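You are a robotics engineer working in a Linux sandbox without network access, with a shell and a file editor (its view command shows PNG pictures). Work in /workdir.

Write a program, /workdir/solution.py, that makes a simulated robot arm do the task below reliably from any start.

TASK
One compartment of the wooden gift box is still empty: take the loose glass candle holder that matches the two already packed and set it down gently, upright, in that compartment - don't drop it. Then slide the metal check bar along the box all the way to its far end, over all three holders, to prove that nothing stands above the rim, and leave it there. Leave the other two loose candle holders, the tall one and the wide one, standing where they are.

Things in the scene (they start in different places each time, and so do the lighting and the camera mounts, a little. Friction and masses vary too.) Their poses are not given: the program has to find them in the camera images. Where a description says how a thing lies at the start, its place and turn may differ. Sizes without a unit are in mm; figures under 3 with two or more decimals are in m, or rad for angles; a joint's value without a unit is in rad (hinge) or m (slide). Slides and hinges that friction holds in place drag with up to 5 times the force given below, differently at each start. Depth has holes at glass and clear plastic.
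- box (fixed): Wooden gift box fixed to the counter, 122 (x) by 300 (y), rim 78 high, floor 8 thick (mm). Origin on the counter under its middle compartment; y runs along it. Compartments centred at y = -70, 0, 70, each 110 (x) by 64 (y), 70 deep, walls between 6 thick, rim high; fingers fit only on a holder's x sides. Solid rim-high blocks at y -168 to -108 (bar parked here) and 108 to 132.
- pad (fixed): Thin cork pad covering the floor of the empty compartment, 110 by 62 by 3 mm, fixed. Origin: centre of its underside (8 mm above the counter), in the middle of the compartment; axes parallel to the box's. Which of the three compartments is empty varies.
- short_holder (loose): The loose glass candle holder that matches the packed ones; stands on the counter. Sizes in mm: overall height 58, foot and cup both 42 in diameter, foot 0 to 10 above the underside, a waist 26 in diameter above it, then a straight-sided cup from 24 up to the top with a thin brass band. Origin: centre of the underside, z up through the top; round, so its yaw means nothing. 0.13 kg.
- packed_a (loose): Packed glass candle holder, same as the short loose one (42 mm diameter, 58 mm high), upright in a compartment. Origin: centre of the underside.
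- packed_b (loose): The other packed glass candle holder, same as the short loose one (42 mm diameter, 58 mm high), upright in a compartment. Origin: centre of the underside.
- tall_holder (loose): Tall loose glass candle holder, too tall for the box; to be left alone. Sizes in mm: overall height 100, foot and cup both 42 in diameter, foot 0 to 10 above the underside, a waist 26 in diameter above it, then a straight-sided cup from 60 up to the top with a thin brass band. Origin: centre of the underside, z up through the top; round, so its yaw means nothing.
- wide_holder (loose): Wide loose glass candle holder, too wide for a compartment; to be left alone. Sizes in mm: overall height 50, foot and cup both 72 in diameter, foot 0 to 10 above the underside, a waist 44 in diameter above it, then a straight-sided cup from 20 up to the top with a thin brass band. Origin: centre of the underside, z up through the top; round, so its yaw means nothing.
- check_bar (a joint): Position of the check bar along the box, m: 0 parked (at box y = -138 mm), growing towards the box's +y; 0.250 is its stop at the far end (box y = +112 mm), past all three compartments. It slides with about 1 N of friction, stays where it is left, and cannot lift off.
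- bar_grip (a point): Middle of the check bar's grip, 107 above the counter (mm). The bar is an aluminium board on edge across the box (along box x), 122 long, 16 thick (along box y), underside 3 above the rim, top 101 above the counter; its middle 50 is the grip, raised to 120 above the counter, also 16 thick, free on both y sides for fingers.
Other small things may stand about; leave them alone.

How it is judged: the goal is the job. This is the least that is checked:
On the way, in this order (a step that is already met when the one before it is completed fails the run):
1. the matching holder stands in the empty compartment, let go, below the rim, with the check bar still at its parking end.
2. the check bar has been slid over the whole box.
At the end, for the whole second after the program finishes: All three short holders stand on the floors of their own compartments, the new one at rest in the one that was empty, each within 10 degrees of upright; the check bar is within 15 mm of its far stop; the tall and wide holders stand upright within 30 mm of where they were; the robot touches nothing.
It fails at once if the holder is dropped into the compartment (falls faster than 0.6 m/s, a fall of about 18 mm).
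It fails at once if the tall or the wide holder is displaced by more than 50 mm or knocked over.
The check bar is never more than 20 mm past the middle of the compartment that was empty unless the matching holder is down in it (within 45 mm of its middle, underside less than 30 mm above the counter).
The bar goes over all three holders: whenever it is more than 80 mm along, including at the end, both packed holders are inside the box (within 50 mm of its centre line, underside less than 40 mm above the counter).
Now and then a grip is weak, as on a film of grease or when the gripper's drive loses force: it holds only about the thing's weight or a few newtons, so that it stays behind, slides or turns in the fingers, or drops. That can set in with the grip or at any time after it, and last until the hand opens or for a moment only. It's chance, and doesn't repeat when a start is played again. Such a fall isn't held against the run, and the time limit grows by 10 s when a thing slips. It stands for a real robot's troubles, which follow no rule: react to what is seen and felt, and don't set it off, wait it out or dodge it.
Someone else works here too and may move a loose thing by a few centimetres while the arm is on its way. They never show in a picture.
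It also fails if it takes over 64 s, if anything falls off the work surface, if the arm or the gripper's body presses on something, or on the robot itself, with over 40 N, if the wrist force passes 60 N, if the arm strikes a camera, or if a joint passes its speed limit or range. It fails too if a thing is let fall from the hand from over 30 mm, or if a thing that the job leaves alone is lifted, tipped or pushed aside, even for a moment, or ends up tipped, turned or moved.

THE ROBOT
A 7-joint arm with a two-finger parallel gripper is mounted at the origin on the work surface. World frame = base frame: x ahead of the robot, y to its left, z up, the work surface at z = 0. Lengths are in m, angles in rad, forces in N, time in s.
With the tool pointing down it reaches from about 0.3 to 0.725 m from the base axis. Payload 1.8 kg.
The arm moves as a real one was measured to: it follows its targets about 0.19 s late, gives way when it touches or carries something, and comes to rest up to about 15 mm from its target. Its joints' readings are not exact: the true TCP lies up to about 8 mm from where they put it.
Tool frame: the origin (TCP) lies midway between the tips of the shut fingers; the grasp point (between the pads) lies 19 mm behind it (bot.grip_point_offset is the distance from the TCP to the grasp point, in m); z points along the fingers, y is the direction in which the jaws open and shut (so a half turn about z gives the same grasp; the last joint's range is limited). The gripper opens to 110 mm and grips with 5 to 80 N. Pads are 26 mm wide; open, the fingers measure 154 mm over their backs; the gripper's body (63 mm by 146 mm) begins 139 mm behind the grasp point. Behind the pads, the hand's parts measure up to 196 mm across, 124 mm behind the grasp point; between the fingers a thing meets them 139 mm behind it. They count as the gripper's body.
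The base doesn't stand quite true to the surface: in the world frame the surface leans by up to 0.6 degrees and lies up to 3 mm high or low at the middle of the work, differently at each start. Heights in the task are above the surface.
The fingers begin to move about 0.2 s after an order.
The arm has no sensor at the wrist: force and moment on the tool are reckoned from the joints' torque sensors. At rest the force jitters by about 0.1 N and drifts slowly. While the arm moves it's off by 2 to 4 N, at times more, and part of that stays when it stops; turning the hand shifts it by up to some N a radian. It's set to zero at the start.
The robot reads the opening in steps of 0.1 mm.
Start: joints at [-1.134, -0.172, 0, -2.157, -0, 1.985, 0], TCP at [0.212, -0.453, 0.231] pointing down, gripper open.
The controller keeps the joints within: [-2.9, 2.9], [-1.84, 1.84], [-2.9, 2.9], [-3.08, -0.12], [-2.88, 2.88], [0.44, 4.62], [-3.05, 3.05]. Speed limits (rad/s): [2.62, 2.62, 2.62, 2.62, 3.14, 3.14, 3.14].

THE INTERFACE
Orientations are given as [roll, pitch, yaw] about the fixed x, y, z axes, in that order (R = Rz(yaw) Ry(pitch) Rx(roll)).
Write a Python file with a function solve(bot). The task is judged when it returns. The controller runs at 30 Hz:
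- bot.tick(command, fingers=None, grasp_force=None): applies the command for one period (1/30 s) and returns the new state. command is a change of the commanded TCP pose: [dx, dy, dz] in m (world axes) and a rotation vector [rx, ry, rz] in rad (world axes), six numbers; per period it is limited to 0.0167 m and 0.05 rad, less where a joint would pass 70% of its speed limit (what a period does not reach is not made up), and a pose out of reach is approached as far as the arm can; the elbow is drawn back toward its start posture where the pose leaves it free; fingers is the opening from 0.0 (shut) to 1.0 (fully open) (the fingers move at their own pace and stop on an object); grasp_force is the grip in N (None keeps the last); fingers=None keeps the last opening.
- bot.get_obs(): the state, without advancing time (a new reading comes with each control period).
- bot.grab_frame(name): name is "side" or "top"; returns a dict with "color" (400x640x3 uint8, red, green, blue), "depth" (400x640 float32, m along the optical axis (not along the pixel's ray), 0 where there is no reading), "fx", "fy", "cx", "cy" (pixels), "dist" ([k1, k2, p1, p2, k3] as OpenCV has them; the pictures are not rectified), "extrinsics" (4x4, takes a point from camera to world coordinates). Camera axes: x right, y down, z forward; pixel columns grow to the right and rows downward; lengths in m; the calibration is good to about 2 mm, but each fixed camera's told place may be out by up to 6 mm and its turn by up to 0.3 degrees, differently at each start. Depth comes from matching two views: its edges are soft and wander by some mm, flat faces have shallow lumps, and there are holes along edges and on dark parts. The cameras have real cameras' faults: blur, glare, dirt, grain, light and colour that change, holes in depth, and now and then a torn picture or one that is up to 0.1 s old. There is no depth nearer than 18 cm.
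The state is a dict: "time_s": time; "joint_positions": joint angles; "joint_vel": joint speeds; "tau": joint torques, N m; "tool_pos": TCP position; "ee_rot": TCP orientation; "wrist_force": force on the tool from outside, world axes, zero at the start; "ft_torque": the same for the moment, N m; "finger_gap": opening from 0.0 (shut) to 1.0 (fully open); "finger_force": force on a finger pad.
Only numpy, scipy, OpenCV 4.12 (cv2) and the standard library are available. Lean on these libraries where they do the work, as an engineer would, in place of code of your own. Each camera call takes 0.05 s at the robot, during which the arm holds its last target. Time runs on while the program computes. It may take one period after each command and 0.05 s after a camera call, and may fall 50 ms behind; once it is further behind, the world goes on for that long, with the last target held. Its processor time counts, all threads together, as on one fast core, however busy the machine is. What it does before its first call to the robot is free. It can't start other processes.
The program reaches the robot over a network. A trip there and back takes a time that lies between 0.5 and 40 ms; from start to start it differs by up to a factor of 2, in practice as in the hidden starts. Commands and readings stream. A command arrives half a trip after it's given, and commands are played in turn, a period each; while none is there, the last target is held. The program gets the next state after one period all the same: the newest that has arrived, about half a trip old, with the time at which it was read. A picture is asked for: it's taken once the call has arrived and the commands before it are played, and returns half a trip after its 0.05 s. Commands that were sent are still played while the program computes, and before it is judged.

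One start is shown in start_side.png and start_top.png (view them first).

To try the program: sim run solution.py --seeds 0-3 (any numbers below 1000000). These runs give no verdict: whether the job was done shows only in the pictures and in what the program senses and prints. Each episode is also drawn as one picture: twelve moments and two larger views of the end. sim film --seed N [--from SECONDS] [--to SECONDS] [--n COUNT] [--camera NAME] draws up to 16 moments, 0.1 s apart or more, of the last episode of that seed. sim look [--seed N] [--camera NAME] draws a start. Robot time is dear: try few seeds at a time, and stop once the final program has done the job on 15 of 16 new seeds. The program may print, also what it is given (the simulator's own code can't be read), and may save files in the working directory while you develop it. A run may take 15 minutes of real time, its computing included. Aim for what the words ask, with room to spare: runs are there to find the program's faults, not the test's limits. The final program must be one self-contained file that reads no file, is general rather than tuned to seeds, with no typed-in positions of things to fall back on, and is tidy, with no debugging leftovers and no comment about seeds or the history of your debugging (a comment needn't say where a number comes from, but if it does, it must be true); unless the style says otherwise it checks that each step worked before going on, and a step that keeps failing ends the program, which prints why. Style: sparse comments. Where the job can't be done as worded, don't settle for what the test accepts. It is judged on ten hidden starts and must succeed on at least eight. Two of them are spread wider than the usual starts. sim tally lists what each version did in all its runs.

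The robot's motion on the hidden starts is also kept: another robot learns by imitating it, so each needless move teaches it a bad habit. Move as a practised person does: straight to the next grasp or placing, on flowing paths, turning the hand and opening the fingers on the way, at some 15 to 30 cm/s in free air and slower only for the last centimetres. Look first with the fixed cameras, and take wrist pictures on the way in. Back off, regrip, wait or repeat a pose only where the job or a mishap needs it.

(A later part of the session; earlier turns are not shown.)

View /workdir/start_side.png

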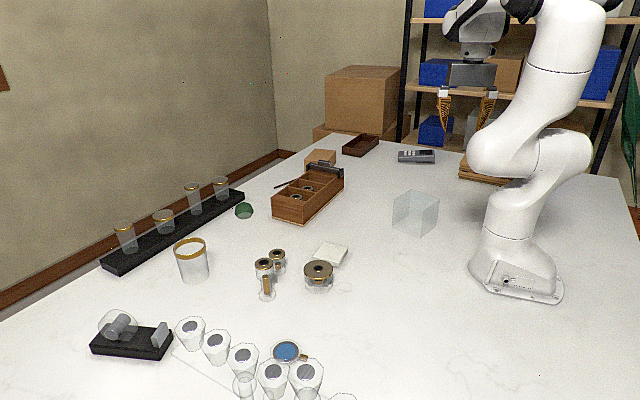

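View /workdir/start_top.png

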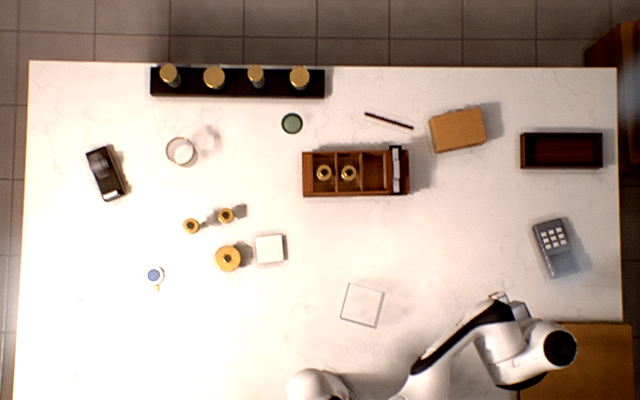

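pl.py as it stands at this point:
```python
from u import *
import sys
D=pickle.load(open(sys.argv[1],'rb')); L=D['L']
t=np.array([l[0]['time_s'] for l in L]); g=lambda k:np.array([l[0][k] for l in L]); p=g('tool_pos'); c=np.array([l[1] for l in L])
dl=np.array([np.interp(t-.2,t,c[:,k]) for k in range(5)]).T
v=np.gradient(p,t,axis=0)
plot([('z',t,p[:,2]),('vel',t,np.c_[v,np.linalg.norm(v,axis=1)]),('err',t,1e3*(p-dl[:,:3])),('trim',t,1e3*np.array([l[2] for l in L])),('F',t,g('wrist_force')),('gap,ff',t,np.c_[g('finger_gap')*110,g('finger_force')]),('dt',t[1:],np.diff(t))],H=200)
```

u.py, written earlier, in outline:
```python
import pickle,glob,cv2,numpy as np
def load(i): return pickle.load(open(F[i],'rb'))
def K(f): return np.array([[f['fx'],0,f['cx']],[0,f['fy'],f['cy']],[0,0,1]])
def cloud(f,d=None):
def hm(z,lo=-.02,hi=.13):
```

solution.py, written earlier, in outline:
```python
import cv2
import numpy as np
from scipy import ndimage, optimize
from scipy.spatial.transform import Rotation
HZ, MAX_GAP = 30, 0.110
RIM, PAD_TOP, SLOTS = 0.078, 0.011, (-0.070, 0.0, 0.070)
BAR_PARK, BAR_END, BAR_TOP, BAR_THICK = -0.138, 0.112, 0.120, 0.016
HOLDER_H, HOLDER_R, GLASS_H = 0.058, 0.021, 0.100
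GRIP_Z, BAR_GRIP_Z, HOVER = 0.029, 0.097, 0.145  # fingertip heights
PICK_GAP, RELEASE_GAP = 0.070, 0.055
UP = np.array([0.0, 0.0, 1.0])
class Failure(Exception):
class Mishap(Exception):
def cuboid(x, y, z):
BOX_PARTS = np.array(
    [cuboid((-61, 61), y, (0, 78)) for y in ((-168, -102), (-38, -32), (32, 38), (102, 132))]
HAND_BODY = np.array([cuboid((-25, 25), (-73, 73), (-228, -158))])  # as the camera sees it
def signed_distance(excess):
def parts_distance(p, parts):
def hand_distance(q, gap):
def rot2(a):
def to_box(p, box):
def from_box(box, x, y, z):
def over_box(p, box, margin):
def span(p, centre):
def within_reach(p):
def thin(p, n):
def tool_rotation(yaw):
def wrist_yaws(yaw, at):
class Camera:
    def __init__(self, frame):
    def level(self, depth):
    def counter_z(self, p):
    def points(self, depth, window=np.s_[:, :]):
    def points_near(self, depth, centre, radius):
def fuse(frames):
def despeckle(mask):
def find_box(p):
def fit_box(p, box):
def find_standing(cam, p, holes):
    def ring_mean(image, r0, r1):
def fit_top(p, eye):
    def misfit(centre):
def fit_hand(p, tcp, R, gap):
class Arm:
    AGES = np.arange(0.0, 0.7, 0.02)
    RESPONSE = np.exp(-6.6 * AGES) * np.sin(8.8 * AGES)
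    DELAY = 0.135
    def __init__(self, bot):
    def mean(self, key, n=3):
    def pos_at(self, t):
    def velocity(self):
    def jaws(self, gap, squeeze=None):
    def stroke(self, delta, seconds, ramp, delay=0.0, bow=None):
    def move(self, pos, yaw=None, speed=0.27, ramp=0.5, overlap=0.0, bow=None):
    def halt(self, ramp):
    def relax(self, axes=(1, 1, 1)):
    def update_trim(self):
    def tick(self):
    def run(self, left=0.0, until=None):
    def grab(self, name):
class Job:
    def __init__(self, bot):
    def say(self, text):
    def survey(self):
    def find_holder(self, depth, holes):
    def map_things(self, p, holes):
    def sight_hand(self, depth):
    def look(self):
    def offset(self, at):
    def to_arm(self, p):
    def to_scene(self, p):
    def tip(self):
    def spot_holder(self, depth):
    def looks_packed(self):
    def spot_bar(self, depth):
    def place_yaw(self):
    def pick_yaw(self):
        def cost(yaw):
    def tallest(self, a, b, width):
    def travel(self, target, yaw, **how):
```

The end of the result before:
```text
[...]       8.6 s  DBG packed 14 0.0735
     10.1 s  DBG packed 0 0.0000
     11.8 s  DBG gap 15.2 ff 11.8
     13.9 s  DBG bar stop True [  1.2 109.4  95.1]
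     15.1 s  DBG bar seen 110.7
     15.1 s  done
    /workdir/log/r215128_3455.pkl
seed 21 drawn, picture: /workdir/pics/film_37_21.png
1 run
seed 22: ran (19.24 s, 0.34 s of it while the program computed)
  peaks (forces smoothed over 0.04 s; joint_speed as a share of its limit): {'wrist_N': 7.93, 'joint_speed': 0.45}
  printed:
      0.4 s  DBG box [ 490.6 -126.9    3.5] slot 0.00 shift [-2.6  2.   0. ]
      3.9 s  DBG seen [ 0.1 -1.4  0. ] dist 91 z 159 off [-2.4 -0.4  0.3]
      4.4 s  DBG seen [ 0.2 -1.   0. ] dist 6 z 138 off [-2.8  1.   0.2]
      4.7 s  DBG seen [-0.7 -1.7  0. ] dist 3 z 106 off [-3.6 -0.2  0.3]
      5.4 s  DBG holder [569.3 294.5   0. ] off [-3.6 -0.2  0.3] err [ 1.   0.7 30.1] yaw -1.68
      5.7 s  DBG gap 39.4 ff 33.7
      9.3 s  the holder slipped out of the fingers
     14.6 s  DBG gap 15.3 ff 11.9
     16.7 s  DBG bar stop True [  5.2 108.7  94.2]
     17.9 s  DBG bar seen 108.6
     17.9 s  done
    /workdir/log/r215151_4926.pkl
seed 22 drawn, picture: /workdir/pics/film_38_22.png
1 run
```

```bash
cd /workdir; python3 pl.py log/r215128_3455.pkl
```

View /workdir/m.png

View /workdir/pics/film_38_22.png

```text
Traceback (most recent call last):
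  File "/workdir/pl.py", line 5, in <module>
    dl=np.array([np.interp(t-.2,t,c[:,k]) for k in range(5)]).T
                                  ~^^^^^
IndexError: index 4 is out of bounds for axis 1 with size 4
```

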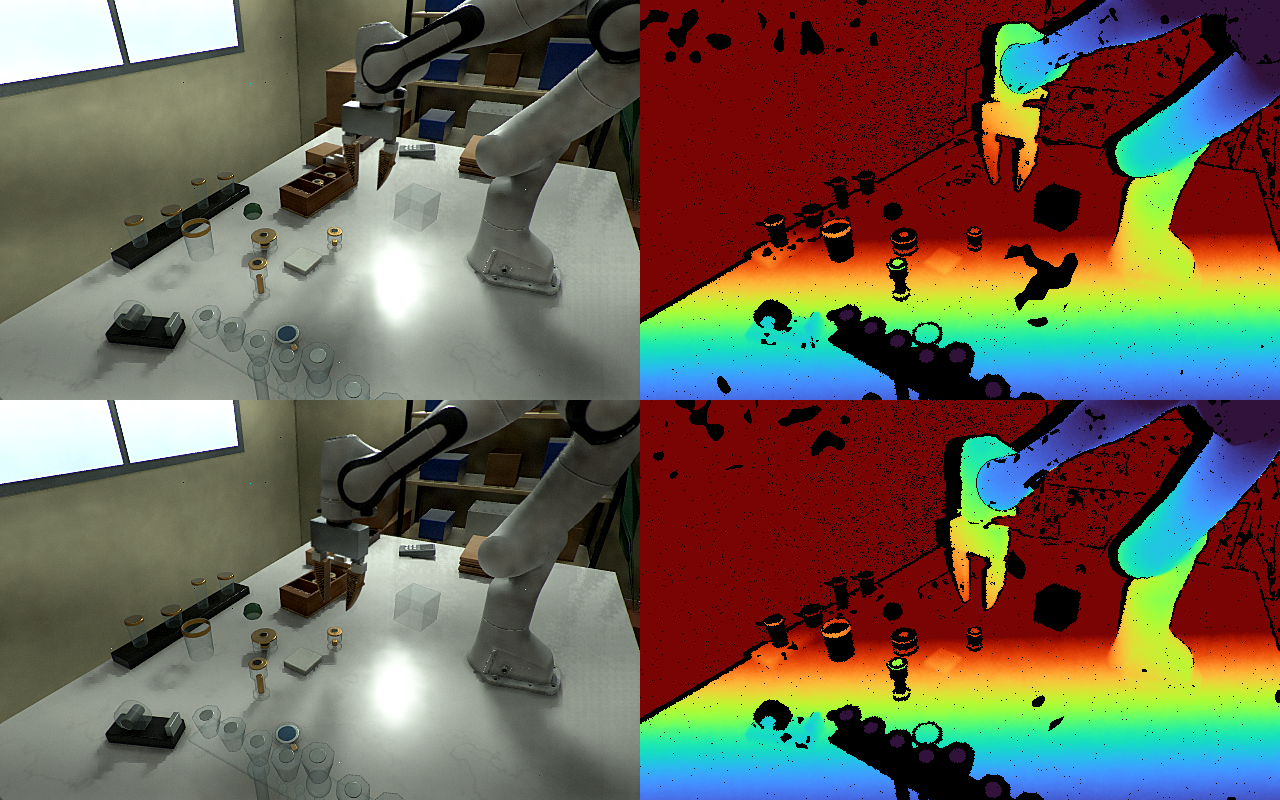

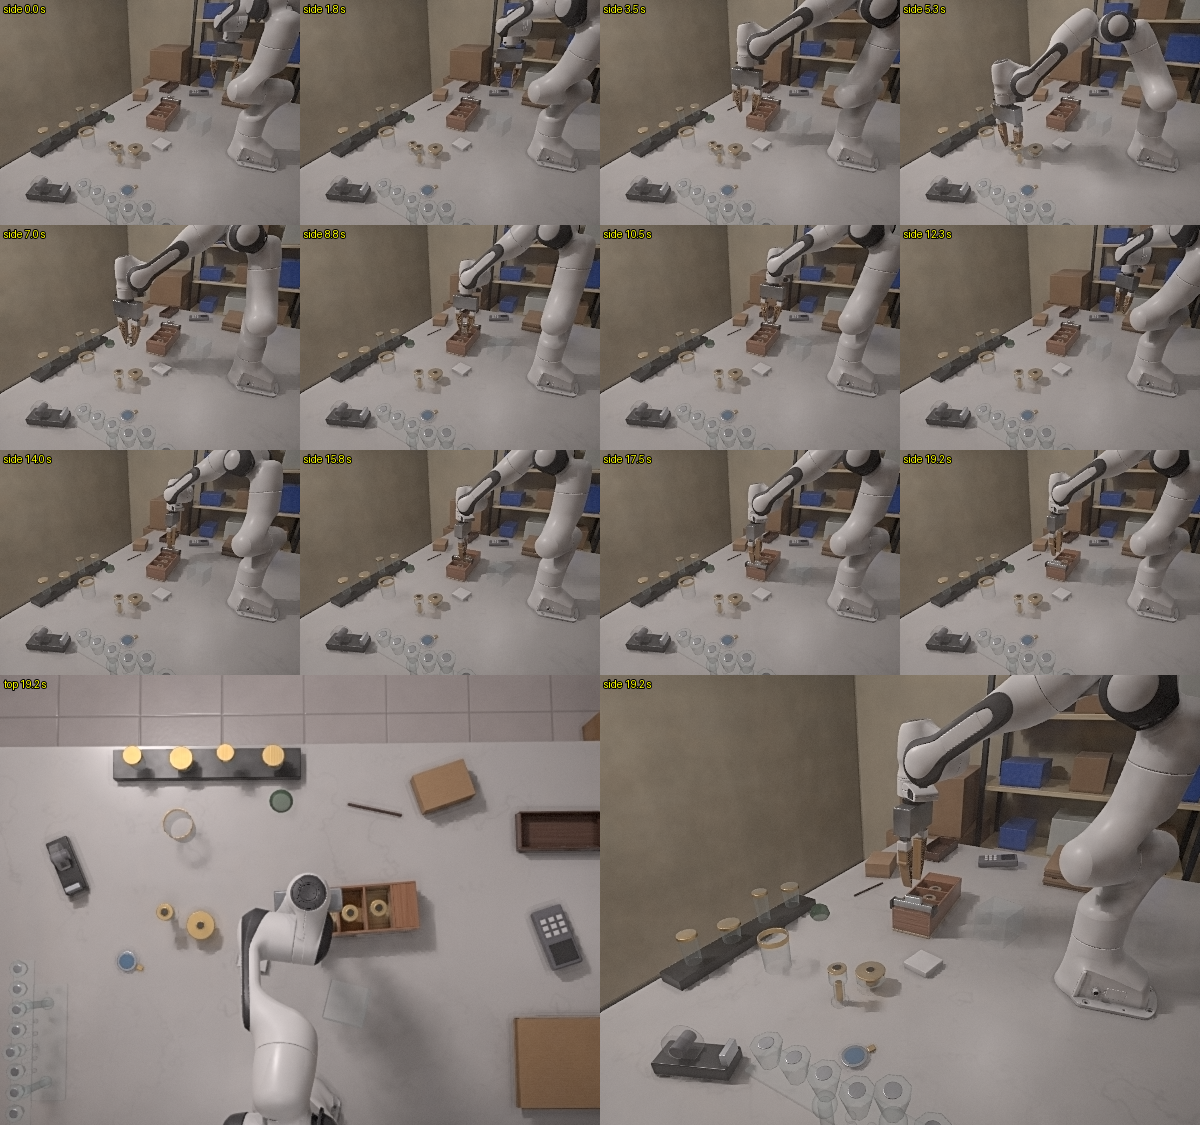

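```bash
cd /workdir; sed -i 's/range(5)/range(4)/; s/t-.2,/t-.22,/' pl.py; cat solution.py wrap.txt > dev.py; sim run dev.py --seeds 23-26 > o2.txt; grep -v "drawn" o2.txt | grep -v printed | cut -c1-220; python3 pl.py $(grep -o '/workdir/log.*pkl' o2.txt | head -1)
cat > clr.py <<'E'
from u import *
import sys
from solution import *
np.set_printoptions(precision=1,suppress=True,linewidth=200)
for fn in sys.argv[1:]:
    D=pickle.load(open(fn,'rb')); L=D['L']; box=D['box']; slot=D['slot']
    j=Job.__new__(Job); j.sightings=D['sight']; Fs=[f for n,f,o in D['F'] if n=='side']; Ft=[f for n,f,o in D['F'] if n=='top']
    j.side=Camera(Fs[0]); j.side.level(fuse(Fs[:3])[0]); j.top=Camera(Ft[0]); d,h=fuse(Ft[:3]); j.top.level(d); p=j.top.points(d); j.box=box
    j.top_shift=np.r_[box[:2]-fit_box(p,box)[:2],0]; j.find_holder(d,h)
    th=j.things[~over_box(j.things,box,.02)]
    m=[1,1,1]; ins=[]; gz=None
    for o,*_ in L:
        tip=j.to_scene(np.array(o['tool_pos'])); R=Rotation.from_euler('xyz',o['ee_rot']).as_matrix(); gap=o['finger_gap']*.11
        n=th[span(th,tip)<.15]
        if len(n): m[0]=min(m[0],np.sort(np.r_[[1]*3,hand_distance((n-tip)@R,gap)])[2])
        if abs(gap-.0394)<.002 and o['finger_force']>5:
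            gz=gz or tip[2]; z=tip[2]-gz
            if len(n): m[1]=min(m[1],np.sort(np.r_[[1]*3,signed_distance(np.c_[span(n,tip)-.021,z-n[:,2]])])[2])
            if span(tip,slot)<.03 and z<.082: ins.append(abs(to_box(tip,np.r_[slot[:2],box[2]])[:2]))
            elif over_box(tip,box,.021): m[2]=min(m[2],z-RIM if span(tip,slot)>.011 else 1)
    print(fn[-16:],'hand/holder/rim clearance',np.array(m)*1e3,'insert max |x|,|y|',np.max(ins,0)*1e3)
E
python3 clr.py $(grep -o '/workdir/log.*pkl' o2.txt)
```

View /workdir/m.png

```text
seed 23: ran (17.77 s, 0.34 s of it while the program computed)
  peaks (forces smoothed over 0.04 s; joint_speed as a share of its limit): {'wrist_N': 10.33, 'joint_speed': 0.53}; upsets: ['short_holder was moved 27 mm at 3.4 s']
      0.4 s  DBG box [497.4 -43.7  -9.9] slot 0.07 shift [-1.   0.5  0. ]
      3.9 s  DBG seen [18.9 17.3  0. ] dist 99 z 157 off [-1.2 -1.7 -0.7]
      3.9 s  the holder has been moved
      4.4 s  DBG seen [-0.4 -1.   0. ] dist 18 z 147 off [-2.3  0.2  0.3]
      4.8 s  DBG seen [ 0.  -1.2  0. ] dist 3 z 105 off [-2.2  0.4 -0.1]
      5.4 s  DBG holder [460.  364.5   0. ] off [-2.2  0.4 -0.1] err [ 0.4  3.2 31. ] yaw -1.74
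      5.8 s  DBG gap 39.4 ff 30.0
      9.7 s  DBG felt True err [ 1.  -0.4  0.2] off [ 1.2  1.6 -0.6]
     11.3 s  DBG packed 23 0.0703
     12.9 s  DBG gap 15.2 ff 12.0
     15.2 s  DBG bar stop True [ -1.  109.5  94.2]
     16.4 s  DBG bar seen 109.5
     16.4 s  done
    /workdir/log/r215203_6553.pkl
seed 24: ran (19.02 s, 0.3 s of it while the program computed)
  peaks (forces smoothed over 0.04 s; joint_speed as a share of its limit): {'wrist_N': 7.92, 'joint_speed': 0.47}; upsets: ['short_holder was moved 35 mm at 3.3 s']
      0.4 s  DBG box [ 556.8 -195.1    0.3] slot 0.00 shift [  7.1 -10.7   0. ]
      3.8 s  DBG seen [-10.3 -32.7   0. ] dist 99 z 157 off [-1.1  0.   3.3]
      3.8 s  the holder has been moved
      5.5 s  DBG seen [-0.6 -2.9  0. ] dist 0 z 141 off [-0.6 -0.3  2.6]
      5.8 s  DBG seen [-0.7 -0.2  0. ] dist 6 z 117 off [-0.6  0.5  3.2]
      6.5 s  DBG holder [479.2 234.8   0. ] off [-0.6  0.5  3.2] err [-3.2 -0.7 30.1] yaw -0.34
      6.8 s  DBG gap 39.3 ff 33.9
     11.1 s  DBG felt True err [ 0.8 -0.3  1.1] off [0.9 1.6 4.3]
     12.7 s  DBG packed 13 0.0707
     14.3 s  DBG gap 15.2 ff 11.8
     16.6 s  DBG bar stop True [  4.5 108.7  96. ]
     17.7 s  DBG bar seen 109.4
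     17.7 s  done
    /workdir/log/r215204_6554.pkl
seed 25: ran (17.43 s, 0.3 s of it while the program computed)
  peaks (forces smoothed over 0.04 s; joint_speed as a share of its limit): {'wrist_N': 7.23, 'joint_speed': 0.45}
      0.4 s  DBG box [539.1 -71.4  -3.8] slot -0.07 shift [1.9 4.3 0. ]
      3.9 s  DBG seen [1.  1.3 0. ] dist 93 z 155 off [-5.5  5.6  3. ]
      4.3 s  DBG seen [ 1.6 -1.5  0. ] dist 12 z 140 off [-6.2  4.6  4.4]
      4.7 s  DBG seen [1.1 0.  0. ] dist 3 z 104 off [-6.2  4.8  3. ]
      5.3 s  DBG holder [677.6 214.7   0. ] off [-6.2  4.8  3. ] err [ 3.7 -1.7 30.8] yaw -1.64
      5.7 s  DBG gap 39.4 ff 30.0
      9.6 s  DBG felt True err [ 0.8 -0.1 -0.9] off [-1.8  5.7  3. ]
     11.1 s  DBG packed 11 0.0673
     12.8 s  DBG gap 15.2 ff 11.8
     15.0 s  DBG bar stop True [ -1.7 109.1  95.3]
     16.1 s  DBG bar seen 111.0
     16.1 s  done
    /workdir/log/r215204_6558.pkl
seed 26: ran (18.82 s, 0.3 s of it while the program computed)
  peaks (forces smoothed over 0.04 s; joint_speed as a share of its limit): {'wrist_N': 8.51, 'joint_speed': 0.49}
      0.4 s  DBG box [ 645.4 -118.7    5.2] slot 0.07 shift [ 9.3 -1.4  0. ]
      4.4 s  DBG seen [-0.8  0.7  0. ] dist 88 z 160 off [-2.2  2.7  0.4]
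      4.9 s  DBG seen [-1.1 -0.   0. ] dist 7 z 139 off [-0.9  3.3  0.8]
      5.2 s  DBG seen [-1.7 -0.3  0. ] dist 2 z 104 off [-2.4  1.3  0.4]
      5.9 s  DBG holder [523.2 453.    0. ] off [-2.4  1.3  0.4] err [ 2.6 -0.4 29.4] yaw -1.48
      6.2 s  DBG gap 39.4 ff 30.0
     10.9 s  DBG felt True err [0.8 0.8 0.3] off [2.9 4.1 0. ]
     12.4 s  DBG packed 14 0.0698
     14.1 s  DBG gap 15.2 ff 11.9
     16.3 s  DBG bar stop True [  2.1 108.9  96.5]
     17.5 s  DBG bar seen 111.0
     17.5 s  done
    /workdir/log/r215205_6557.pkl
4 run
r215203_6553.pkl hand/holder/rim clearance [32.4 26.9 51.5] insert max |x|,|y| [3.  2.2]
r215204_6554.pkl hand/holder/rim clearance [19.7  9.8 49.2] insert max |x|,|y| [2.7 0.6]
r215204_6558.pkl hand/holder/rim clearance [58.6 51.8 31.9] insert max |x|,|y| [4.8 4.9]
r215205_6557.pkl hand/holder/rim clearance [49.7 25.8 54.8] insert max |x|,|y| [3.8 1.7]
```

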